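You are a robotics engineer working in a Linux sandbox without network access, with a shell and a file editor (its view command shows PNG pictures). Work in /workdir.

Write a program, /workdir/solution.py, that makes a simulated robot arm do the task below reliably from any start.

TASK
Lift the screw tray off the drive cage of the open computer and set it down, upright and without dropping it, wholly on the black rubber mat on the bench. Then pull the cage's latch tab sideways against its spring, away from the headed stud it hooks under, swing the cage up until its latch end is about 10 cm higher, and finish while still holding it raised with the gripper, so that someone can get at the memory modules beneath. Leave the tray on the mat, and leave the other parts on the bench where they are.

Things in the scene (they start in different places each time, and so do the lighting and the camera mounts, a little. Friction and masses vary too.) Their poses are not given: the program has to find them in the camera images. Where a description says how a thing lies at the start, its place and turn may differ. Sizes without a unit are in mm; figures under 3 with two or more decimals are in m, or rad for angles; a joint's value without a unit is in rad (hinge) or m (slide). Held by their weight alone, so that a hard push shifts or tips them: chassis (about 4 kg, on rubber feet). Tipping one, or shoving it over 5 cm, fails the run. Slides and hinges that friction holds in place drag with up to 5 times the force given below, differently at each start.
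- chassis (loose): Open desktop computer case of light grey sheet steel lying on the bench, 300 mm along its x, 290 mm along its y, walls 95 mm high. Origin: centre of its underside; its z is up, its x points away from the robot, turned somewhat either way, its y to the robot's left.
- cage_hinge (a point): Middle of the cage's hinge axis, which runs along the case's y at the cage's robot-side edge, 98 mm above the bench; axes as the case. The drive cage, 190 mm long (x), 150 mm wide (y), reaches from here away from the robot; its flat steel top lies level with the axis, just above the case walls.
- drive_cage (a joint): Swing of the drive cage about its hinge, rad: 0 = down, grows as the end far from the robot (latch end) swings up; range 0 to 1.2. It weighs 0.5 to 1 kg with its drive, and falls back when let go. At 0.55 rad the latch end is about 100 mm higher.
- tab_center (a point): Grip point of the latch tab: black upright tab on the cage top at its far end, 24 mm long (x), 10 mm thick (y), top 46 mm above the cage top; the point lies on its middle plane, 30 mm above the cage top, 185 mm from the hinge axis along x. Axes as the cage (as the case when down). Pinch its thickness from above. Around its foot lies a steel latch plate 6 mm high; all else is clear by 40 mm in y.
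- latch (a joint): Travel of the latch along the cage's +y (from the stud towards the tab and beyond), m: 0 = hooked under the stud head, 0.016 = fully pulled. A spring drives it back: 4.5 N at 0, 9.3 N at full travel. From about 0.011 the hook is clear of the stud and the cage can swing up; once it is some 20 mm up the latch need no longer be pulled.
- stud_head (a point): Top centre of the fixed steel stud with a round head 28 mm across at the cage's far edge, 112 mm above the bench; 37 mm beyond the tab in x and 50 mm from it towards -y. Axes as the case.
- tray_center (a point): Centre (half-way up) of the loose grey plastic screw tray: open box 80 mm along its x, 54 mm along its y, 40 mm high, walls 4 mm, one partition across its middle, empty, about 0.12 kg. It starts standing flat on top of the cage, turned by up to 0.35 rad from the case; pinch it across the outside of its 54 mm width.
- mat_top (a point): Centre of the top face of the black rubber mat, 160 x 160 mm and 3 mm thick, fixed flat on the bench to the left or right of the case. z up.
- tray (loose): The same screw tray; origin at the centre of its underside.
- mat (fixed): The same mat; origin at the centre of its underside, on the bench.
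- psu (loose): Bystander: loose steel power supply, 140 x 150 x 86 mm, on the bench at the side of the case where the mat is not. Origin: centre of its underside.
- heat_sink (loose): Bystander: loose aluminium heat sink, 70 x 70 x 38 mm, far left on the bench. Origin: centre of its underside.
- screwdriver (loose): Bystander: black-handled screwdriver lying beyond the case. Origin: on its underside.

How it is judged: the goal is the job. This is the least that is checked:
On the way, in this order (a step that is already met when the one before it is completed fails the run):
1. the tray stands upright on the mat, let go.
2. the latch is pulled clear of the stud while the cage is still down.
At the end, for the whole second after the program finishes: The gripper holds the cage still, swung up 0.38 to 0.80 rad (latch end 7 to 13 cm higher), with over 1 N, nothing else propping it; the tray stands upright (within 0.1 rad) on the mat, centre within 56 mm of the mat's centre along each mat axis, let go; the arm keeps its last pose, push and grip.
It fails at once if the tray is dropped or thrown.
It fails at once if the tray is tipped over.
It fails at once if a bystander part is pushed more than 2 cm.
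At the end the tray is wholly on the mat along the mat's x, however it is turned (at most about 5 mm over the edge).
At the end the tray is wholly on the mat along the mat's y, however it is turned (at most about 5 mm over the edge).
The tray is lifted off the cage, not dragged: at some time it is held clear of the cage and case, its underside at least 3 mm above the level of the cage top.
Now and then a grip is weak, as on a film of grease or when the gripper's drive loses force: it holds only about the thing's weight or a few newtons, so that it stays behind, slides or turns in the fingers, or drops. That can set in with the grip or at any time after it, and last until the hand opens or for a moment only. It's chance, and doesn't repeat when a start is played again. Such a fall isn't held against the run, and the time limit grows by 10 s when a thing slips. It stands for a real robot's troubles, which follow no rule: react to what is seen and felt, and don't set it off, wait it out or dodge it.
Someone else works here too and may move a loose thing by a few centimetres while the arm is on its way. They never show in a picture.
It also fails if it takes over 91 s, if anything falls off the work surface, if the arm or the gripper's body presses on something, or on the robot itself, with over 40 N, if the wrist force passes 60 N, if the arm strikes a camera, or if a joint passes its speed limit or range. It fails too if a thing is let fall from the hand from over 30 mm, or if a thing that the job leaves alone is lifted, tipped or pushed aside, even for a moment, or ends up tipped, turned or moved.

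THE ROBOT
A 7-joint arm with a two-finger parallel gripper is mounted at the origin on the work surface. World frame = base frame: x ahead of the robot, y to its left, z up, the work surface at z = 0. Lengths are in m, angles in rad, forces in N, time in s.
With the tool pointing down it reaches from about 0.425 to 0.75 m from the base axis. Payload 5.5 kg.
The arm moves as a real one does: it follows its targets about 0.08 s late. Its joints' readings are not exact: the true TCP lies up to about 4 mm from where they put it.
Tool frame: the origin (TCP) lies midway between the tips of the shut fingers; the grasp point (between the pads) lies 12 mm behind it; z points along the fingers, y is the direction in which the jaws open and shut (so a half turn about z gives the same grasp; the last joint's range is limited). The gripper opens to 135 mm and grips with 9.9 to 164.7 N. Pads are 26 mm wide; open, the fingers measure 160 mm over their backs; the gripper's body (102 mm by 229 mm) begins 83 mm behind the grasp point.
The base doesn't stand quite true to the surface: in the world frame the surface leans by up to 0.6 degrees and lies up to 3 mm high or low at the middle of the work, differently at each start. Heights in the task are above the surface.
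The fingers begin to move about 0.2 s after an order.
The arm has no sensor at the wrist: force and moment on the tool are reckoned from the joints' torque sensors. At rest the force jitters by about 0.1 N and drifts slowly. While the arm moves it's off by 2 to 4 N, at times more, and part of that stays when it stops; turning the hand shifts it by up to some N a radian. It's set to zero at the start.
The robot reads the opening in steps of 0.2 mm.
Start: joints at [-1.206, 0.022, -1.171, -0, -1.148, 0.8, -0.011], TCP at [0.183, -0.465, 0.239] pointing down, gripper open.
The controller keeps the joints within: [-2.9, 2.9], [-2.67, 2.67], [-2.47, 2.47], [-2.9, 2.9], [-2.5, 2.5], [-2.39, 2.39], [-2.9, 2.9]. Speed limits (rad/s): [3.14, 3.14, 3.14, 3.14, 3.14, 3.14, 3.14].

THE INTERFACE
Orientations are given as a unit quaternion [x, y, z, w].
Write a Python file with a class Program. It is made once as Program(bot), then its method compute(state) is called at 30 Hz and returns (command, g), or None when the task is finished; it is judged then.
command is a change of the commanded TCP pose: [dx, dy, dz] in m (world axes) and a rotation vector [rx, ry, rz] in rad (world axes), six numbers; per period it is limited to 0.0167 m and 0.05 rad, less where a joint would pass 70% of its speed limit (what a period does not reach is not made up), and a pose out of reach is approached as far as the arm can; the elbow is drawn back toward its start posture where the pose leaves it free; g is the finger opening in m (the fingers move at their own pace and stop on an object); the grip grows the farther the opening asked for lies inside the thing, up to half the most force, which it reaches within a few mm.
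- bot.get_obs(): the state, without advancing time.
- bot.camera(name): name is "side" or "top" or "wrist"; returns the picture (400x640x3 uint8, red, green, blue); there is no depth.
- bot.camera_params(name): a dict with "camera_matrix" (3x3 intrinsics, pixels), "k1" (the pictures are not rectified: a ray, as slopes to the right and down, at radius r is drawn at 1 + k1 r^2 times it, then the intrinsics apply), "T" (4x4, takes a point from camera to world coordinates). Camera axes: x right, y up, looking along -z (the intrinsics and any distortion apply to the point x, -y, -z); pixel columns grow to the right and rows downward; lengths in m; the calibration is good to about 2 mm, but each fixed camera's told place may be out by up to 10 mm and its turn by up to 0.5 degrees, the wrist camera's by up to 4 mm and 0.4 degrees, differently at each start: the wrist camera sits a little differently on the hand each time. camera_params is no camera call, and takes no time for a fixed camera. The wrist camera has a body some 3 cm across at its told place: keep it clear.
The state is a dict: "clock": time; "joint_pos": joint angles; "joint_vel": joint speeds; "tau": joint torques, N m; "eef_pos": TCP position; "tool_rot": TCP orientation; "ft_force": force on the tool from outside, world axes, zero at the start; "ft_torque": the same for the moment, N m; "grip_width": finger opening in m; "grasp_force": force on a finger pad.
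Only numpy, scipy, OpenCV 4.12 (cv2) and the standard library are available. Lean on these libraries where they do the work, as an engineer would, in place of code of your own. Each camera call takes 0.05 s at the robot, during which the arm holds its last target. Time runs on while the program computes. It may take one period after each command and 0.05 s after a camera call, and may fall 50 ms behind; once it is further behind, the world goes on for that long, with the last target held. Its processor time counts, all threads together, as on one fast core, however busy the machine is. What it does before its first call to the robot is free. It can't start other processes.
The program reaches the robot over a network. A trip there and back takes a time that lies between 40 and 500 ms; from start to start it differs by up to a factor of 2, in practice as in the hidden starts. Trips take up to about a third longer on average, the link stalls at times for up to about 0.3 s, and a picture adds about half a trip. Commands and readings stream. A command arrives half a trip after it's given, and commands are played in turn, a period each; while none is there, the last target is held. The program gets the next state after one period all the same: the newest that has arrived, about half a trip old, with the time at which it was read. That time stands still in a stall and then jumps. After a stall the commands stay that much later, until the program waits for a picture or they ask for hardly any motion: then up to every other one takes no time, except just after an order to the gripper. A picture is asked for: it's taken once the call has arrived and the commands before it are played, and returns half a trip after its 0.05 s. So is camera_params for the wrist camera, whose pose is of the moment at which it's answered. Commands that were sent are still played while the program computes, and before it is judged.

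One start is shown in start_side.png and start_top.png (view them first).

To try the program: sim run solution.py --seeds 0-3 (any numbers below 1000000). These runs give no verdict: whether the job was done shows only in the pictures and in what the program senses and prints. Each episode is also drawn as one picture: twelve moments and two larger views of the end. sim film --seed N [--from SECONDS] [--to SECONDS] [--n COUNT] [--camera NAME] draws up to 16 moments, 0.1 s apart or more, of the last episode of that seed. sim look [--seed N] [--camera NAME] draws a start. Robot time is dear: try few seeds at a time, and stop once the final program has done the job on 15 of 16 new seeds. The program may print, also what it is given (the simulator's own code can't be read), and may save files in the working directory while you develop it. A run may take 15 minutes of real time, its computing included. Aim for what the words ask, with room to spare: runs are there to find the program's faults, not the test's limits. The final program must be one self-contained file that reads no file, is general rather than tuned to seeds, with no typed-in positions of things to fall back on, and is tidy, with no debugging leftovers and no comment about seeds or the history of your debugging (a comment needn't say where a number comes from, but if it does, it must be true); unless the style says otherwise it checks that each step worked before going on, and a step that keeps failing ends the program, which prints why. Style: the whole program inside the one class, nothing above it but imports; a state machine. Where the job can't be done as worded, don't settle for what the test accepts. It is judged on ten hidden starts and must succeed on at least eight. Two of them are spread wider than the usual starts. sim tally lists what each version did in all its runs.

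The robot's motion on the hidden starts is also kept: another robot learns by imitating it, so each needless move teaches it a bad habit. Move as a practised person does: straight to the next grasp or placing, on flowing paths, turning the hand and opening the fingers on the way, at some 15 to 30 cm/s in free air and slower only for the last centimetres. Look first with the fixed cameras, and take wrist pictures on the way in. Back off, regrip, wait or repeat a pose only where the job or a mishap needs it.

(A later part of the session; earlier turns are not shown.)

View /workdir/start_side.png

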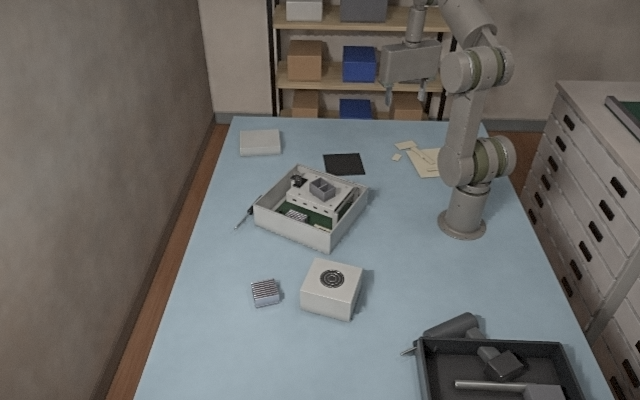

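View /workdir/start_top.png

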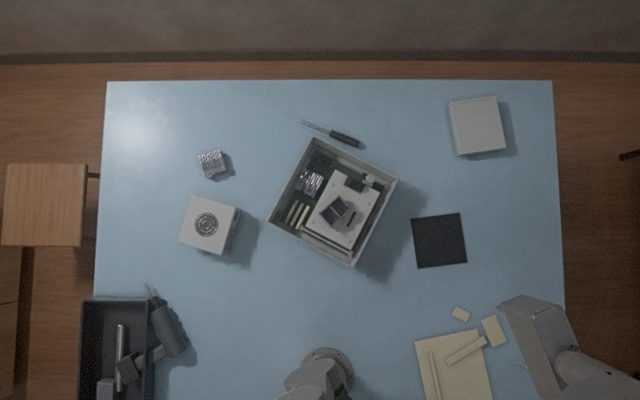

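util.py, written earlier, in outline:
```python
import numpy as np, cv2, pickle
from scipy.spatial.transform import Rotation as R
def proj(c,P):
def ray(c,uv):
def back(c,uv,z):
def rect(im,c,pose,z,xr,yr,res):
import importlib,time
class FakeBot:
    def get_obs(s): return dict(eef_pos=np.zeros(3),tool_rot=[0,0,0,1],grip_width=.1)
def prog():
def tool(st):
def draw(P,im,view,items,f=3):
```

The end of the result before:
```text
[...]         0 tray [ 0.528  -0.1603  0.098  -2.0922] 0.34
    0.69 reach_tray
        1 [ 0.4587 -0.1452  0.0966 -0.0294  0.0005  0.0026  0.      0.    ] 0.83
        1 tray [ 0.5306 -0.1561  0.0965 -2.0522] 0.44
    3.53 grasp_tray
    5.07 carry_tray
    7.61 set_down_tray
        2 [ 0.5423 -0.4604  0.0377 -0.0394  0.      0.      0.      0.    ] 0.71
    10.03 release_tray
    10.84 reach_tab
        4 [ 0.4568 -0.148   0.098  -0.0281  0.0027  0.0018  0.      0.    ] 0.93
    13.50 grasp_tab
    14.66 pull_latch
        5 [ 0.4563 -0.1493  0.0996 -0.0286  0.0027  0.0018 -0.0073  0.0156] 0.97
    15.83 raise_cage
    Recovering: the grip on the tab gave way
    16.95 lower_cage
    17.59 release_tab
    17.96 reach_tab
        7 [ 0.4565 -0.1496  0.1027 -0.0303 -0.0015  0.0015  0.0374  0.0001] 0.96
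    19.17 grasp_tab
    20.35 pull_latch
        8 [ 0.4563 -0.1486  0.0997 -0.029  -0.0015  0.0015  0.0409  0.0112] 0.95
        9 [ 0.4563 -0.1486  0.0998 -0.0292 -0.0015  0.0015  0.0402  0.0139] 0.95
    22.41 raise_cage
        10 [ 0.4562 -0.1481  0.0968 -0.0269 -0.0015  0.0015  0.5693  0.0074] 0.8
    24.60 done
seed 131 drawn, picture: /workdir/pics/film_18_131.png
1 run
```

```bash
cd /workdir; python3 -c "
from util import *
D=load(11)
for st,p,g,s,q in D['log']:
    if abs(st['joint_vel']).max()>1.5: print(round(st['clock'],2),s,st['joint_vel'].round(2),st['joint_pos'].round(2))
for n in range(4,12):
  D=load(n);print(n,[round((R.from_quat(a[0]['tool_rot'])*R.from_quat(a[4]).inv()).magnitude(),3) for a,b in zip(D['log'][1:],D['log']) if a[3]!=b[3] and a[3].startswith(('grasp','reach_tab','raise'))])
"; sim film --seed 131 --from 15.5 --to 26 --n 12
```

```text
5.92 carry_tray [-0.4   0.23  0.38  0.    0.05  0.24 -1.56] [-0.34  0.18 -1.16 -0.   -1.05  0.75  1.62]
5.95 carry_tray [-0.39  0.25  0.31 -0.    0.1   0.18 -1.62] [-0.35  0.19 -1.15 -0.   -1.05  0.76  1.56]
5.99 carry_tray [-0.37  0.25  0.27 -0.    0.12  0.13 -1.64] [-0.37  0.2  -1.13 -0.   -1.05  0.76  1.5 ]
6.03 carry_tray [-0.35  0.24  0.25  0.    0.12  0.12 -1.63] [-0.38  0.21 -1.13 -0.   -1.04  0.77  1.44]
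6.05 carry_tray [-0.33  0.24  0.24 -0.    0.12  0.12 -1.62] [-0.39  0.21 -1.12 -0.   -1.04  0.77  1.4 ]
6.08 carry_tray [-0.31  0.23  0.23 -0.    0.11  0.12 -1.61] [-0.4   0.22 -1.11 -0.   -1.03  0.78  1.35]
6.12 carry_tray [-0.29  0.23  0.23 -0.    0.11  0.12 -1.6 ] [-0.41  0.23 -1.1  -0.   -1.03  0.78  1.29]
6.15 carry_tray [-0.28  0.22  0.23 -0.    0.11  0.12 -1.58] [-0.42  0.23 -1.1  -0.   -1.03  0.78  1.24]
6.18 carry_tray [-0.27  0.22  0.23 -0.    0.11  0.12 -1.57] [-0.43  0.24 -1.09 -0.   -1.02  0.79  1.19]
6.22 carry_tray [-0.26  0.22  0.23  0.    0.1   0.12 -1.56] [-0.44  0.25 -1.08 -0.   -1.02  0.79  1.13]
6.25 carry_tray [-0.25  0.22  0.23 -0.    0.11  0.12 -1.55] [-0.44  0.26 -1.07 -0.   -1.02  0.8   1.08]
6.28 carry_tray [-0.24  0.22  0.23  0.    0.11  0.12 -1.55] [-0.45  0.26 -1.06 -0.   -1.01  0.8   1.03]
6.31 carry_tray [-0.24  0.22  0.23  0.    0.11  0.12 -1.54] [-0.46  0.27 -1.06 -0.   -1.01  0.8   0.99]
6.33 carry_tray [-0.24  0.22  0.23 -0.    0.11  0.12 -1.54] [-0.46  0.27 -1.05 -0.   -1.01  0.81  0.95]
6.37 carry_tray [-0.23  0.22  0.24 -0.    0.11  0.12 -1.53] [-0.47  0.28 -1.05 -0.   -1.    0.81  0.9 ]
6.43 carry_tray [-0.22  0.22  0.24  0.    0.11  0.13 -1.52] [-0.49  0.3  -1.03 -0.   -1.    0.82  0.8 ]
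6.47 carry_tray [-0.22  0.22  0.24  0.    0.11  0.13 -1.52] [-0.49  0.3  -1.02 -0.   -0.99  0.82  0.75]
6.49 carry_tray [-0.22  0.23  0.24  0.    0.11  0.13 -1.52] [-0.5   0.31 -1.02 -0.   -0.99  0.83  0.71]
6.53 carry_tray [-0.21  0.23  0.25  0.    0.11  0.13 -1.51] [-0.51  0.32 -1.01 -0.   -0.99  0.83  0.66]
6.56 carry_tray [-0.21  0.23  0.25  0.    0.12  0.14 -1.51] [-0.51  0.32 -1.   -0.   -0.98  0.83  0.61]
6.6 carry_tray [-0.21  0.24  0.25 -0.    0.12  0.14 -1.51] [-0.52  0.33 -0.99 -0.   -0.98  0.84  0.55]
6.63 carry_tray [-0.2   0.24  0.26 -0.    0.12  0.15 -1.51] [-0.53  0.34 -0.98 -0.   -0.97  0.84  0.5 ]
6.67 carry_tray [-0.21  0.24  0.26  0.    0.13  0.15 -1.5 ] [-0.54  0.35 -0.97 -0.   -0.97  0.85  0.45]
6.69 carry_tray [-0.21  0.24  0.27  0.    0.13  0.15 -1.5 ] [-0.54  0.36 -0.96 -0.   -0.97  0.85  0.41]
6.72 carry_tray [-0.2   0.25  0.28 -0.    0.13  0.16 -1.5 ] [-0.55  0.36 -0.96 -0.   -0.96  0.86  0.36]
6.77 carry_tray [-0.2   0.25  0.28  0.    0.13  0.16 -1.5 ] [-0.56  0.37 -0.94 -0.   -0.96  0.87  0.3 ]
6.8 carry_tray [-0.2   0.26  0.29  0.    0.14  0.17 -1.5 ] [-0.56  0.38 -0.93 -0.   -0.95  0.87  0.25]
6.83 carry_tray [-0.2   0.27  0.3   0.    0.14  0.17 -1.5 ] [-0.57  0.39 -0.92 -0.   -0.95  0.88  0.2 ]
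6.87 carry_tray [-0.2   0.27  0.31  0.    0.15  0.18 -1.5 ] [-0.58  0.4  -0.91 -0.   -0.94  0.88  0.15]
6.9 carry_tray [-0.2   0.28  0.32 -0.    0.15  0.19 -1.5 ] [-0.58  0.41 -0.9  -0.   -0.94  0.89  0.1 ]
6.93 carry_tray [-0.2   0.29  0.33  0.    0.15  0.19 -1.51] [-0.59  0.42 -0.89 -0.   -0.93  0.89  0.05]
6.93 carry_tray [-0.2   0.29  0.33  0.    0.15  0.19 -1.51] [-0.59  0.42 -0.89 -0.   -0.93  0.89  0.05]
6.97 carry_tray [-0.2   0.3   0.33  0.    0.16  0.2  -1.5 ] [-0.6   0.43 -0.88 -0.   -0.93  0.9  -0.  ]
7.0 carry_tray [-0.2   0.3   0.34 -0.    0.16  0.2  -1.51] [-0.6   0.44 -0.87 -0.   -0.92  0.91 -0.05]
7.03 carry_tray [-0.21  0.31  0.35 -0.    0.17  0.21 -1.51] [-0.61  0.45 -0.86 -0.   -0.92  0.91 -0.09]
7.06 carry_tray [-0.21  0.32  0.35  0.    0.18  0.2  -1.51] [-0.62  0.46 -0.85 -0.   -0.91  0.92 -0.14]
7.09 carry_tray [-0.21  0.33  0.35 -0.    0.19  0.2  -1.52] [-0.62  0.47 -0.84 -0.   -0.91  0.93 -0.19]
7.17 carry_tray [-0.22  0.36  0.34  0.    0.21  0.18 -1.52] [-0.64  0.49 -0.81 -0.   -0.89  0.94 -0.31]
7.2 carry_tray [-0.22  0.37  0.32  0.    0.22  0.16 -1.53] [-0.65  0.51 -0.8  -0.   -0.88  0.95 -0.36]
7.23 carry_tray [-0.22  0.38  0.3  -0.    0.23  0.14 -1.53] [-0.65  0.52 -0.79 -0.   -0.88  0.95 -0.41]
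7.26 carry_tray [-0.23  0.39  0.28 -0.    0.24  0.12 -1.53] [-0.66  0.53 -0.78 -0.   -0.87  0.96 -0.45]
7.26 carry_tray [-0.23  0.39  0.28 -0.    0.24  0.12 -1.53] [-0.66  0.53 -0.78 -0.   -0.87  0.96 -0.45]
7.26 carry_tray [-0.23  0.39  0.28 -0.    0.24  0.12 -1.53] [-0.66  0.53 -0.78 -0.   -0.87  0.96 -0.45]
18.57 reach_tab [ 0.22  1.3   1.55 -0.3   0.09  1.24  0.26] [-0.28 -0.01 -1.38  0.09 -0.99  0.45 -0.25]
18.58 reach_tab [ 0.24  1.44  1.72 -0.33  0.1   1.39  0.28] [-0.28  0.01 -1.36  0.09 -0.99  0.48 -0.24]
18.58 reach_tab [ 0.24  1.44  1.72 -0.33  0.1   1.39  0.28] [-0.28  0.01 -1.36  0.09 -0.99  0.48 -0.24]
18.61 reach_tab [ 0.26  1.58  1.88 -0.37  0.14  1.58  0.31] [-0.27  0.05 -1.31  0.08 -0.99  0.51 -0.24]
18.64 reach_tab [ 0.26  1.71  2.03 -0.37  0.18  1.73  0.28] [-0.26  0.11 -1.24  0.07 -0.98  0.57 -0.23]
18.73 grasp_tab [ 0.22  1.78  2.12 -0.29  0.31  1.88  0.19] [-0.24  0.27 -1.05  0.04 -0.96  0.74 -0.21]
4 [0.003, 0.002, 0.004, 0.002]
5 [0.009, 0.004, 0.004, 0.002]
6 [0.004, 0.002, 0.005, 0.004]
7 [0.021, 0.002, 0.005, 0.003]
8 [0.006, 0.003, 0.006, 0.005]
9 [0.005, 0.007, 0.001, 0.003, 0.007, 0.006, 0.001, 0.002, 0.002, 0.001, 0.002]
10 [0.009, 0.005, 0.004, 0.003, 0.003]
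11 [0.002, 0.004, 0.004, 0.003, 0.002, 0.133, 0.005]
picture: /workdir/pics/part_0_131.png
```

View /workdir/pics/part_0_131.png

```bash
cd /workdir; cat solution.py
```

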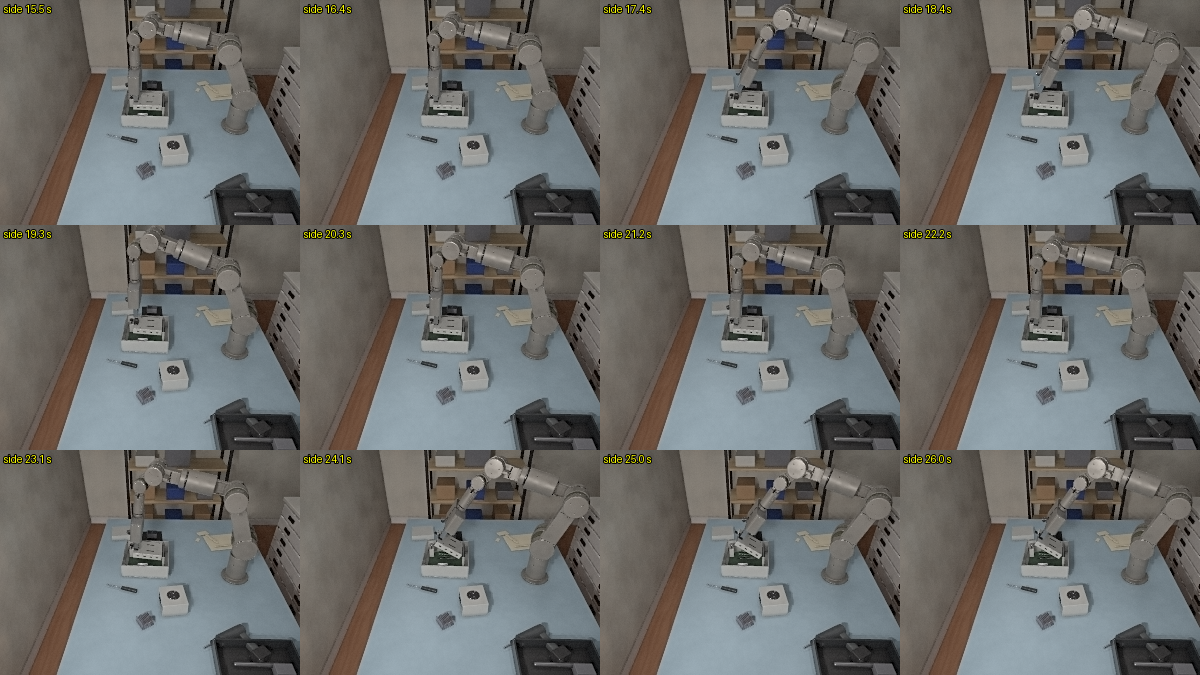

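```text
import cv2
import numpy as np
from scipy import fft
from scipy.ndimage import gaussian_filter1d
from scipy.optimize import least_squares
from scipy.spatial.transform import Rotation


class Program:
    """Moves the screw tray to the mat, unlatches the drive cage and holds it raised.

    A state machine: each state is a generator that yields one command per period
    and returns the name of the next state.

    Things are found by fitting edge models to the pictures. The pose of a model is
    [x, y, z, yaw, pitch, roll, swing, latch]; the last two move its jointed parts.
    The case's model has its origin at the cage hinge, the tray's at the centre of
    its underside and the mat's at the centre of its top.
    """

    PERIOD = 1 / 30
    MAX_TRIES = 4
    X, Y, Z, YAW, PITCH, ROLL, SWING, LATCH = range(8)

    CAGE_HEIGHT = 0.098
    MAT_HEIGHT = 0.003
    MAT_SEEN_LOW = 0.005
    TRAY_HEIGHT = 0.040
    TRAY_WIDTH = 0.054
    TAB_THICKNESS = 0.010
    TAB_TOP = 0.046
    TAB_GRIP = np.array([0.185, 0.020, 0.016])  # fingertips on the tab, cage axes
    TRAY_GRIP = 0.017                           # fingertips above the tray's underside
    SQUEEZE = 0.008                             # opening asked for inside a held thing

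    FIRM_GRIP = 20
    TRAY_OPENING = 0.09
    TAB_OPENING = 0.05
    GOOD_FIT = 0.5
    TRAY_SEEN = 0.31
    FLAT = (0.02, 0.02, 0, 0.1, 0, 0, 0, 0)

    LATCH_PULL = 0.0145
    LATCH_CLEAR = 0.0122
    LATCH_EASED = 0.010
    ARM_GIVE = 0.0025                           # the arm yields this much to the latch spring
    RAISED = 0.56

    SPEED = 0.28
    ACCELERATION = 0.8
    TURN_RATE = 1.3

    def __init__(self, bot):
        cv2.setNumThreads(1)
        self.bot = bot
        self.case_model = self._model(0.005, self._chassis_edges() + self._cage_edges())
        self.cage_model = self._model(0.004, self._cage_edges())
        self.tray_model = self._tray_model()
        self.mat_model = self._model(0.008, self._rectangle(-0.08, 0.08, -0.08, 0.08, 0, -1))
        self.obs = bot.get_obs()
        self.pos = np.array(self.obs["eef_pos"], float)  # commanded pose
        self.rot = Rotation.from_quat(self.obs["tool_rot"])
        self.opening = self.obs["grip_width"]
        self.tries = {}
        self.unlatched = False
        self.state = "survey"
        self.steps = self._survey()

    def compute(self, state):
        self.obs = state
        while self.state not in ("done", "failed"):
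            try:
                return next(self.steps), self.opening
            except StopIteration as end:
                self.state = end.value
                if self.state not in ("done", "failed"):
                    self.steps = getattr(self, "_" + self.state)()
        return None

    # ------------------------------------------------------------ edge models

    @staticmethod
    def _outline(corners, contrast, part=0, wall=0, closed=True):
        """Edges through corners. contrast: +1 brighter on the left, -1 darker, 0 either.
        part: 0 fixed, 1 swings with the cage, 2 also slides with the latch.
        wall: a wall hangs from the edge facing left (+1) or right (-1), or none does (0)."""
        corners = np.array(corners, float)
        ends = np.roll(corners, -1, 0) if closed else corners[1:]
        return [(a, b, contrast, part, wall) for a, b in zip(corners, ends)]

    def _rectangle(self, x0, x1, y0, y1, z, contrast, **kind):
        return self._outline([(x0, y0, z), (x1, y0, z), (x1, y1, z), (x0, y1, z)], contrast, **kind)

    @staticmethod
    def _model(spacing, edges, solids=()):
        """Samples edges into points. solids: boxes (low, high corner) that may hide them."""
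        rows = []
        for a, b, contrast, part, wall in edges:
            length = np.linalg.norm(b - a)
            n = max(1, round(length / spacing))
            for u in (np.arange(n) + 0.5) / n:
                rows.append((a + u * (b - a), (b - a) / length, contrast, part, wall))
        keys = ("point", "tangent", "contrast", "part", "wall")
        model = {key: np.array(column) for key, column in zip(keys, zip(*rows))}
        return dict(model, solids=np.reshape(solids, (-1, 2, 3)))

    def _cage_edges(self):
        """The cage's top with its two slots, and the latch plate."""
        top = [(0.2, 0.05, 0), (0.2, 0.075, 0), (0.01, 0.075, 0), (0.01, -0.075, 0),
               (0.2, -0.075, 0), (0.2, -0.048, 0)]
        plate = [(0.2, 0.032, 0.006), (0.1695, 0.032, 0.006), (0.1695, -0.0253, 0.006), (0.2, -0.0253, 0.006)]
        return (self._outline(top, 1, part=1, closed=False)
                + self._rectangle(0.066, 0.115, 0.0305, 0.0395, 0, -1, part=1)
                + self._rectangle(0.066, 0.115, -0.0395, -0.0305, 0, -1, part=1)
                + self._outline(plate, -1, part=2, closed=False))

    def _chassis_edges(self):
        """The inside of the case's rim, and the stud's head."""
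        turn = np.linspace(0, 2 * np.pi, 16, endpoint=False)
        stud = np.c_[0.222 + 0.014 * np.cos(turn), -0.030 + 0.014 * np.sin(turn), np.full(16, 0.014)]
        return self._rectangle(-0.030, 0.260, -0.100, 0.180, -0.003, -1) + self._outline(stud, 1)

    def _tray_model(self):
        top, partition, floor = self.TRAY_HEIGHT, 0.034, 0.006
        edges = (self._rectangle(-0.04, 0.04, -0.027, 0.027, top, 0, wall=-1)
                 + self._rectangle(-0.04, 0.04, -0.027, 0.027, 0, 0)
                 + self._rectangle(-0.036, 0.036, -0.023, 0.023, top, -1, wall=1)
                 + self._rectangle(-0.002, 0.002, -0.023, 0.023, partition, 1)[1::2]
                 + self._rectangle(-0.036, -0.002, -0.023, 0.023, floor, -1)
                 + self._rectangle(0.002, 0.036, -0.023, 0.023, floor, -1))
        solids = [((-0.04, -0.027, 0), (0.04, -0.023, top)), ((-0.04, 0.023, 0), (0.04, 0.027, top)),
                  ((-0.04, -0.027, 0), (-0.036, 0.027, top)), ((0.036, -0.027, 0), (0.04, 0.027, top)),
                  ((-0.002, -0.027, 0), (0.002, 0.027, partition))]
        return self._model(0.003, edges, solids)

    @staticmethod
    def _pose(x, y, z, yaw=0.0):
        return np.array([x, y, z, yaw, 0, 0, 0, 0], float)

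    def _turn(self, pose):
        return Rotation.from_euler("ZYX", pose[self.YAW:self.SWING])

    def _place(self, pose, points, part):
        """World positions of model points."""
        points = np.array(points, float)
        points[..., 1] += (part == 2) * pose[self.LATCH]
        swung = Rotation.from_rotvec([0, -pose[self.SWING], 0]).apply(points)
        points = np.where(np.asarray(part)[..., None] > 0, swung, points)
        return self._turn(pose).apply(points) + pose[:3]

    # ----------------------------------------------------------------- vision

    @staticmethod
    def _project(view, points):
        local = (points - view["T"][:3, 3]) @ view["T"][:3, :3]
        slope = local[..., :2] * [1, -1] / np.maximum(-local[..., 2:], 1e-3)
        r2 = np.minimum((slope ** 2).sum(-1, keepdims=True), 3.0)
        matrix = view["camera_matrix"]
        return slope * (1 + view["k1"] * r2) * np.diag(matrix)[:2] + matrix[:2, 2]

    @staticmethod
    def _sample(image, pixels):
        return cv2.remap(image, pixels.astype(np.float32), None, cv2.INTER_LINEAR)

    def _tool_frame(self):
        frame = np.eye(4)
        frame[:3, :3] = Rotation.from_quat(self.obs["tool_rot"]).as_matrix()
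        frame[:3, 3] = self.obs["eef_pos"]
        return frame

    def _view(self, picture, params, tool=None, opening=0.0):
        """A picture as root brightness, with its camera and a mask of usable pixels."""
        grey = cv2.cvtColor(picture, cv2.COLOR_RGB2GRAY).astype(np.float32)
        view = dict(params, light=np.sqrt(cv2.GaussianBlur(grey, (0, 0), 0.6) + 10))
        usable = np.zeros(grey.shape, np.float32)
        usable[3:-3, 3:-3] = 1
        if tool is not None:
            half = opening / 2
            boxes = [[(x, y, -0.095) for x in (0.022, -0.1) for y in (-0.13, 0, 0.13)]]
            for side in (-1, 1):
                boxes.append([(x, side * y, z) for x in (-0.013, 0.013)
                              for y, z in ((half - 0.002, 0.002), (half + 0.013, 0.002),
                                           (half - 0.002, -0.095), (half + 0.021, -0.095))])
                boxes.append([(x, side * y, z) for x in (-0.02, 0.019)
                              for y in (half, half + 0.07) for z in (-0.078, -0.095)])
            for box in boxes:
                pixels = self._project(view, np.array(box) @ tool[:3, :3].T + tool[:3, 3])
                cv2.fillConvexPoly(usable, cv2.convexHull(pixels.round().astype(np.int32)), 0)
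        view["usable"] = usable
        return view

    def _look(self):
        """Takes a wrist picture where the arm stands."""
        yield from self._wait(0.1)
        picture = self.bot.camera("wrist")
        self.obs = self.bot.get_obs()
        yield from self._until(self._still, 0.6)
        if np.linalg.norm(self.obs["eef_pos"] - self.pos) > 0.008:  # the last pose was out of reach
            self.pos, self.rot = np.array(self.obs["eef_pos"]), Rotation.from_quat(self.obs["tool_rot"])
        tool = self._tool_frame()
        params = dict(self.wrist_params, T=tool @ self.hand_eye)
        return self._view(picture, params, tool, self.obs["grip_width"])

    def _look_from(self, name):
        return self._view(self.bot.camera(name), self.bot.camera_params(name))

    def _seen_edges(self, view, model, pose):
        """The model's edges: world points, points just along, contrast, weight (0 if hidden).
        An edge atop a wall that faces the camera is a mere crease, faint and of either contrast."""
        points, tangents = model["point"], model["tangent"]
        sight = self._turn(pose).inv().apply(view["T"][:3, 3] - pose[:3]) - points + 1e-9
        crossings = (model["solids"][:, :, None] - points) / sight
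        enter, leave = crossings.min(1).max(-1), crossings.max(1).min(-1)
        seen = ~(leave - np.maximum(enter, 0) > 1e-3).any(0)
        left = tangents[:, 0] * sight[:, 1] - tangents[:, 1] * sight[:, 0]
        crease = model["wall"] * left > 0.03 * sight[:, 2]
        world, along = (self._place(pose, p, model["part"]) for p in (points, points + 1e-3 * tangents))
        return world, along, model["contrast"] * ~crease, seen * np.where(crease, 0.4, 1)

    def _search(self, view, model, level, guess, reach, turn, cell):
        """Best pose within reach and turn of guess, and its score. The picture and the model's
        edges are both laid flat on the plane level above the model's origin, and correlated."""
        middle = np.r_[model["point"][:, :2].mean(0), level]
        centre, eye = self._place(guess, middle, 0), view["T"][:3, 3]
        radius = np.linalg.norm((model["point"] - middle)[:, :2], axis=1).max()
        count = 2 * int(np.ceil(turn * radius / (2.2 * cell))) + 1
        drawings = []
        for yaw in guess[self.YAW] + np.linspace(-turn, turn, count):
            pose = guess.copy()
            pose[self.YAW] = yaw
            pose[:3] += centre - self._place(pose, middle, 0)
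            world, along, contrast, weight = self._seen_edges(view, model, pose)
            flat, along = ((eye + (p - eye) * (centre[2] - eye[2]) / (p[:, 2:] - eye[2]) - centre) @ [1, 1j, 0] / cell
                           for p in (world, along))
            normals = 1j * (along - flat) / np.abs(along - flat)
            # Squaring a direction drops its sign, for edges of either contrast.
            drawings.append((pose, flat, weight * contrast * normals, weight * (contrast == 0) * normals ** 2))
        half = int(max(np.abs(drawing[1]).max() for drawing in drawings)) + 2

        steps = (np.array(reach) / cell).astype(int)
        xs, ys = (c + cell * np.arange(-n, n + 1) for c, n in zip(centre, steps + half))
        pixels = self._project(view, np.stack(np.broadcast_arrays(xs[:, None], ys[None, :], centre[2]), -1))
        along_x, along_y = np.gradient(cv2.GaussianBlur(self._sample(view["light"], pixels), (0, 0), 0.7))
        gradient = (along_x + 1j * along_y) * cv2.erode(self._sample(view["usable"], pixels), np.ones((5, 5)))
        size = np.abs(gradient) + 1e-9
        direction, strength = gradient / size, size / (size + 0.4)
        shape = [fft.next_fast_len(n) for n in gradient.shape]
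        field = fft.fft2(np.array([strength * direction, strength * direction ** 2], np.complex64), shape)

        best, best_score = guess, -np.inf
        for pose, flat, *strokes in drawings:
            cells = flat.real.round().astype(int) + half, flat.imag.round().astype(int) + half
            template = np.zeros((2, *shape), np.complex64)
            for layer, stroke in zip(template, strokes):
                np.add.at(layer, cells, stroke)
            scores = fft.ifft2((field * fft.fft2(template).conj()).sum(0)).real
            scores = scores[:2 * steps[0] + 1, :2 * steps[1] + 1] / np.abs(strokes).sum()
            if scores.max() > best_score:
                best, best_score = pose, scores.max()
                best[:2] += cell * (np.unravel_index(scores.argmax(), scores.shape) - steps)
        return best, best_score

    def _match(self, view, model, pose, window):
        """Looks across each model edge for the picture's edge, window pixels either way.
        Returns each point's weight (0 if hidden), whether its edge was found, how far
        across it lies, at which pixel, and the edge's normal."""
        world, along, contrast, weight = self._seen_edges(view, model, pose)
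        pixels = self._project(view, world)
        along = self._project(view, along) - pixels
        normals = along[:, ::-1] * [1, -1] / (np.linalg.norm(along, axis=1, keepdims=True) + 1e-9)
        offsets = np.arange(-window - 1, window + 1.1, 0.5)
        lines = pixels[:, None] + offsets[None, :, None] * normals[:, None]
        weight = weight * (self._sample(view["usable"], lines).min(1) > 0.9)

        light = self._sample(view["light"], lines)
        slope = light[:, 2:] - light[:, :-2]
        slope = np.where(contrast[:, None] == 0, np.abs(slope), contrast[:, None] * slope)
        before, middle, after = slope[:, :-2], slope[:, 1:-1], slope[:, 2:]
        offsets = offsets[2:-2]
        peaks = (middle >= before) & (middle > after) & (middle > 0.15)
        merit = peaks * np.sqrt(np.abs(middle)) * np.exp(-0.5 * (offsets / window) ** 2)
        pick = np.arange(len(merit)), merit.argmax(1)
        bend = np.minimum(before[pick] - 2 * middle[pick] + after[pick], -1e-9)
        shift = offsets[pick[1]] + 0.25 * np.clip((before[pick] - after[pick]) / bend, -1, 1)
        return weight, (weight > 0) & peaks[pick], shift, pixels + shift[:, None] * normals, normals

    def _fit(self, view, model, start, spread, windows):
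        """Refines a pose; spread says how far each coordinate may be off (0: not at all).
        Returns the pose and its quality: the share of visible edge points that agree."""
< truncated lines 290-493 >
...the case or the mat is not seen from above")
        self.case, _ = self._fit(view, self.case_model, self.case, self.FLAT, (4, 2))
        self.mat, _ = self._fit(view, self.mat_model, self.mat, self.FLAT, (4, 2))

        # Of the two like grasps of the tray, take the one that turns the hand least in all.
        middle = self._cage_middle()
        middle[self.YAW] = (self._heading() + self.case[self.YAW]) / 2
        self.tray, _ = self._find_tray(view, middle, 0.07)
        return "reach_tray"

    def _cage_middle(self):
        return self._pose(*self._place(self.case, [0.1, 0, 0], 0), self._heading())

    def _over_tray(self):
        return np.r_[self.tray[:2], self.case[self.Z] + self.TRAY_HEIGHT + 0.035]

    def _reach_tray(self):
        """Flies to just above the tray and looks at it closely."""
        self.opening = self.TRAY_OPENING
        yield from self._glide([self._over_tray() + [0, 0, 0.03], self._over_tray()],
                               self._down(self.tray[self.YAW]), (0, 0.95), radii=[0.15])
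        view = yield from self._look()
        self._find_case(view)
        tray, score = self._find_tray(view, self._cage_middle(), 0.08)
        if score < self.TRAY_SEEN:
            return self._retry("seek_tray", "the tray is not where it was seen")
        self.tray = tray
        return "grasp_tray"

    def _seek_tray(self):
        """After a mishap: looks for the tray on the cage and the bench, from above
        where it was last, and failing that with the fixed cameras."""
        yield from self._open(self.TRAY_OPENING)
        yield from self._glide(self._rise_to(self._over_tray() + [0, 0, 0.015]), self._down(self._heading()))
        view = yield from self._look()
        self._find_case(view)
        tray, score = self._find_lost_tray(view)
        if score > self.TRAY_SEEN:
            self.tray = tray
            return "reach_tab" if self._on_mat(tray) else "grasp_tray"
        self.tray, _ = max((self._find_lost_tray(self._look_from(name)) for name in ("side", "top")),
                           key=lambda match: match[1])
        return self._retry("seek_tray", "no upright tray is seen near the hand")

    def _find_lost_tray(self, view):
        bench = self._pose(*self.tray[:2], self.mat[self.Z] - self.MAT_HEIGHT / 2, self._heading())
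        return max(self._find_tray(view, self._cage_middle(), 0.1), self._find_tray(view, bench, 0.16),
                   key=lambda match: match[1])

    def _on_mat(self, tray):
        corners = self._place(tray, [(x, y, 0) for x in (-0.04, 0.04) for y in (-0.027, 0.027)], 0)
        on_mat = self._turn(self.mat).inv().apply(corners - self.mat[:3])
        return np.abs(on_mat[:, :2]).max() < 0.07 and np.abs(on_mat[:, 2]).max() < 0.015

    def _finger_room(self, shift, opening):
        """How far fingers straddling the tray, shift along it, stay from what stands as high:
        the latch tab if the tray is on the cage, else the case."""
        if self.tray[self.Z] > self.case[self.Z] - 0.03:
            middle, half, thickness = self.TAB_GRIP[:2], (0.012, 0.005), 0.015
        else:
            middle, half, thickness = (0.115, 0.04), (0.15, 0.145), 0.02
        outline = [(shift + x, side * (opening / 2 + y), 0) for side in (-1, 1)
                   for x in np.linspace(-0.013, 0.013, 5) for y in (0, thickness / 2, thickness)]
        in_case = self._turn(self.case).inv().apply(self._place(self.tray, outline, 0) - self.case[:3])
        return np.linalg.norm(np.maximum(np.abs(in_case[:, :2] - middle) - half, 0), axis=1).min()

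    def _grasp_tray(self):
        """Pinches the tray; where room is short, with less opening or off its middle."""
        grasps = [(shift, opening) for shift in (0, -0.012, 0.012, -0.022, 0.022)
                  for opening in (self.TRAY_OPENING, 0.08, 0.07)] + [(-0.022, 0.064), (0.022, 0.064)]
        shift, self.opening = max(grasps, key=lambda grasp: min(self._finger_room(*grasp), 0.007))
        if self._finger_room(shift, self.opening) < 0.002:
            return self._give_up("the tray lies where the fingers cannot get at it")
        if self.opening < self.TRAY_OPENING:
            yield from self._wait(0.15)
        grip = self._place(self.tray, [shift, 0, self.TRAY_GRIP], 0)
        clearance = self.case[self.Z] + self.TAB_TOP + 0.01 - grip[2]
        if (yield from self._straddle(grip, self._down(self.tray[self.YAW]), clearance,
                                      self.TRAY_WIDTH - self.SQUEEZE)):
            yield from self._until(lambda: self._grips(self.TRAY_WIDTH)
                                   or self.obs["grip_width"] < self.TRAY_WIDTH - 0.005, 1.6)
        if not self._grips(self.TRAY_WIDTH):
            return self._retry("seek_tray", "no firm grip on the tray")
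        self.picked_at = self.pos
        self.tray_in_hand = np.array([shift, 0, self.obs["eef_pos"][2] - self.tray[self.Z]])
        return "carry_tray"

    def _tray_gone(self):
        """Whether the tray has left the fingers; until then, keeps track of where it is."""
        if self._spans(self.TRAY_WIDTH):
            self.tray[:2] = self.obs["eef_pos"][:2]
        return not self._spans(self.TRAY_WIDTH)

    def _carry_tray(self):
        """Lifts the tray higher than the latch tab and brings it to just above the mat."""
        def failing():
            just_lifted = np.linalg.norm((self.pos - self.picked_at)[:2]) < 0.02
            return self._tray_gone() or (just_lifted and not self._grips(self.TRAY_WIDTH))

        rot = self._down(self.case[self.YAW])
        height = self.case[self.Z] + self.TAB_TOP + 0.014 + self.TRAY_GRIP
        self.mat[self.Z] = self.case[self.Z] - self.CAGE_HEIGHT + self.MAT_HEIGHT
        above = self.mat[:3] + [0, 0, 0.034] - rot.apply(self.tray_in_hand)
        corners = [np.r_[self.pos[:2], height], np.r_[above[:2], height], above]
        if (yield from self._glide(corners, rot, (0.12, 0.8), radii=(0.042, 0.09), stop=failing)):
            return "set_down_tray"
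        return self._retry("put_back_tray", "the grip on the tray gave way")

    def _put_back_tray(self):
        """After a mishap: lowers the tray to where it stood, if it is still in the fingers."""
        yield from self._until(lambda: np.linalg.norm(self.obs["eef_pos"] - self.pos) < 0.004, 1.0)
        if not self._tray_gone():
            self._ease_grip()
            yield from self._wait(0.2)
            yield from self._glide([np.r_[self.picked_at[:2], self.pos[2]], self.picked_at],
                                   speed=0.06, stop=self._pressed(8))
        return "seek_tray"

    def _ease_grip(self):
        """Held lightly, the tray gives way in the fingers instead of being pressed down hard."""
        self.opening = min(self.obs["grip_width"], self.TRAY_WIDTH - 0.0003)

    def _set_down_tray(self):
        """Sees how the tray hangs in the fingers, and lowers it until it touches the mat."""
        view = yield from self._look()
        if self._tray_gone():
            return self._retry("seek_tray", "the grip on the tray gave way")
        mat = self._changed(self.mat, self.Z, -self.MAT_SEEN_LOW)
        mat, _ = self._search(view, self.mat_model, 0, mat, (0.035, 0.035), 0.05, 0.003)
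        mat, quality = self._fit(view, self.mat_model, mat, [0.01, 0.01, 0.006, 0.03, 0, 0, 0, 0], (7, 3, 2))
        if quality > self.GOOD_FIT:
            self.mat = self._changed(mat, self.Z, self.MAT_SEEN_LOW)
        tray = self._pose(*self.obs["eef_pos"] + self.rot.apply(self.tray_in_hand), self._heading())
        seen, quality = self._find_held_tray(view, tray)
        if quality > self.GOOD_FIT:
            tray = seen
            # The tray is centred between the fingers, which shows how the camera sits on the hand.
            self.hand_eye[1, 3] -= self._in_tool(self._place(tray, [0, 0, self.TRAY_HEIGHT], 0))[1]
        self.tray = self._pose(*self.mat[:3], tray[self.YAW])
        upright = self._turn(self.tray) * self._turn(tray).inv()
        target = self.tray[:3] + upright.apply(self.obs["eef_pos"] - tray[:3])

        self._ease_grip()
        touched = self._pressed(5)
        yield from self._glide([target + [0, 0, 0.012], target], upright * self.rot, (0, 0.7),
                               speed=0.12, creep=(0.005, 0.02), stop=touched)
        while not touched() and self.pos[2] > target[2] - 0.008:
            yield self._step(self.pos - [0, 0, 0.004 * self.PERIOD], self.rot)
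        return "release_tray"

    def _release_tray(self):
        yield from self._open(self.TRAY_WIDTH + 0.03)
        view = yield from self._look()
        tray, _ = self._search(view, self.tray_model, self.TRAY_HEIGHT, self.tray, (0.018, 0.018), 0.1, 0.001)
        tray, quality = self._fit(view, self.tray_model, tray, [0.003, 0.003, 0.004, 0.03, 0, 0, 0, 0], (4, 2))
        if quality > self.GOOD_FIT and self._on_mat(tray) and not self._spans(self.TRAY_WIDTH):
            return "reach_tab"
        return self._retry("seek_tray", "the tray is not seen standing on the mat")

    # ----------------------------------------------------------- states: cage

    def _on_tab(self, case):
        """The hand's pose for holding the tab of a case posed thus."""
        swing = Rotation.from_rotvec([0, -case[self.SWING], 0])
        return self._place(case, self.TAB_GRIP, 2), self._turn(case) * swing * self._down(0)

    def _reach_tab(self):
        """Flies to just above the latch tab and looks at the cage closely."""
        self.case[self.SWING:] = 0
        grip, rot = self._on_tab(self.case)
        above = grip + [0, 0, 0.07 if self.unlatched else 0.06]
        yield from self._glide(self._rise_to(above), rot, (0.3, 1), radii=[0.02 if self.unlatched else 0.11],
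                               grip=(self.TAB_OPENING, 0.9))
        view = yield from self._look()
        return "grasp_tab" if self._find_case(view) else self._retry("seek_case", "the cage is not seen")

    def _seek_case(self):
        """After a mishap: finds the case anew with the side camera."""
        view = self._look_from("side")
        guess, _ = self._search(view, self.case_model, 0, self.case, (0.1, 0.1), 0.4, 0.005)
        case, quality = self._fit(view, self.case_model, guess, self.FLAT, (4, 2))
        if quality > self.GOOD_FIT:
            self.case = case
        yield from self._wait(0.1)
        return "reach_tab"

    def _grasp_tab(self):
        """Shuts the fingers snugly on the tab: clamped, it would pass the arm's sag on to the case."""
        self.free_force = self.obs["ft_force"]
        self.case[self.LATCH] += 0.002  # shutting on the tab must not push it against its stop
        if not (yield from self._straddle(*self._on_tab(self.case), 0.04, self.TAB_THICKNESS + 0.0006)):
            return self._retry("release_tab", "something is in the way of the tab")
        yield from self._wait(0.3)
        return "pull_latch"

    def _release_tab(self):
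        yield from self._open(self.TAB_OPENING)
        yield from self._wait(0.1)
        return "reach_tab"

    def _see_cage(self, view, swings=(0,)):
        """The held cage: its pose, the fit's quality, and the tab in the tool frame."""
        start = self.case.copy()
        start[self.LATCH] -= self.ARM_GIVE
        starts = [self._changed(start, self.SWING, swing) for swing in swings]
        spread = [0.003, 0.003, 0.003, 0.01, 0, 0, 0.01, 0.005]
        seen, quality = self._best_fit(view, self.cage_model, starts, spread, (6, 3, 2))
        return seen, quality, self._in_tool(self._place(seen, self.TAB_GRIP, 2))

    def _pull_latch(self):
        """Pulls the tab aside, clamps it, and sees that the latch has come clear of the stud."""
        self.unlatched = True
        self.case[self.LATCH] = self.LATCH_PULL + self.ARM_GIVE
        for _ in range(3):
            yield from self._glide([self._on_tab(self.case)[0]], speed=0.035,
                                   grip=(self.TAB_THICKNESS - self.SQUEEZE, 0.1))
            view = yield from self._look()
            yield from self._until(lambda: self._grips(self.TAB_THICKNESS), 0.4)
            seen, quality, self.tab_in_hand = self._see_cage(view)
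            if not self._grips(self.TAB_THICKNESS) or quality < self.GOOD_FIT:
                break
            if seen[self.LATCH] > self.LATCH_CLEAR:
                self.lowered, self.pulled = self.case[self.SWING:]
                return "raise_cage"
            self.case[self.LATCH] += min(self.LATCH_CLEAR + 0.0015 - seen[self.LATCH], 0.004)
        return self._retry("release_tab", "the latch did not come clear")

    def _swing(self, end, stop):
        """Swings the hand about the hinge. High up, the latch is eased to mid-travel so
        that it is clear of both its stops. Returns False if stop() cut the move short."""
        start = self.case[self.SWING]
        count = round((0.5 + 2.2 * abs(end - start)) / self.PERIOD)
        for u in np.arange(1, count + 1) / count:
            if stop():
                return False
            self.case[self.SWING] = start + (end - start) * u ** 3 * (10 - 15 * u + 6 * u * u)
            self.case[self.LATCH] = np.interp(self.case[self.SWING], [0.13, 0.3], [self.pulled, self.LATCH_EASED])
            yield self._step(*self._on_tab(self.case))
        return True

    def _tab_slid(self, view):
        """How far the tab has slid out of the fingers since it was pulled; 0 if that is not seen."""
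        _, quality, tab = self._see_cage(view, (0, -0.04, -0.08, -0.12))
        return max(tab[2] - self.tab_in_hand[2], 0) if quality > self.GOOD_FIT else 0

    def _raise_cage(self):
        """Swings the cage up, and sees that it is still firmly held."""
        def caught():
            return (self.obs["ft_force"] - self.free_force) @ self._tool_frame()[:3, 2] > 22

        if not (yield from self._swing(self.RAISED, lambda: caught() or not self._grips(self.TAB_THICKNESS))):
            return self._retry("lower_cage", "the cage is caught" if caught() else "the grip on the tab gave way")
        view = yield from self._look()
        if self._tab_slid(view) > 0.005 or not self._grips(self.TAB_THICKNESS):
            return self._retry("lower_cage", "the grip on the tab gave way")
        return "done"

    def _lower_cage(self):
        """After a mishap: takes the cage back down, if it is still in the fingers. It looks
        again while the fingertips are still above where a fallen cage's tab would be."""
        for floor in (0.24, 0):
            view = yield from self._look()
            if not self._spans(self.TAB_THICKNESS):
                break
            end = max(floor, self.lowered + self._tab_slid(view) / self.TAB_GRIP[0])
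            if not floor:
                self.opening = self.TAB_THICKNESS - 0.0006  # the tab can give way when the cage lands
            if end < self.case[self.SWING]:
                yield from self._swing(end, lambda: not self._spans(self.TAB_THICKNESS))
        return "release_tab"
```

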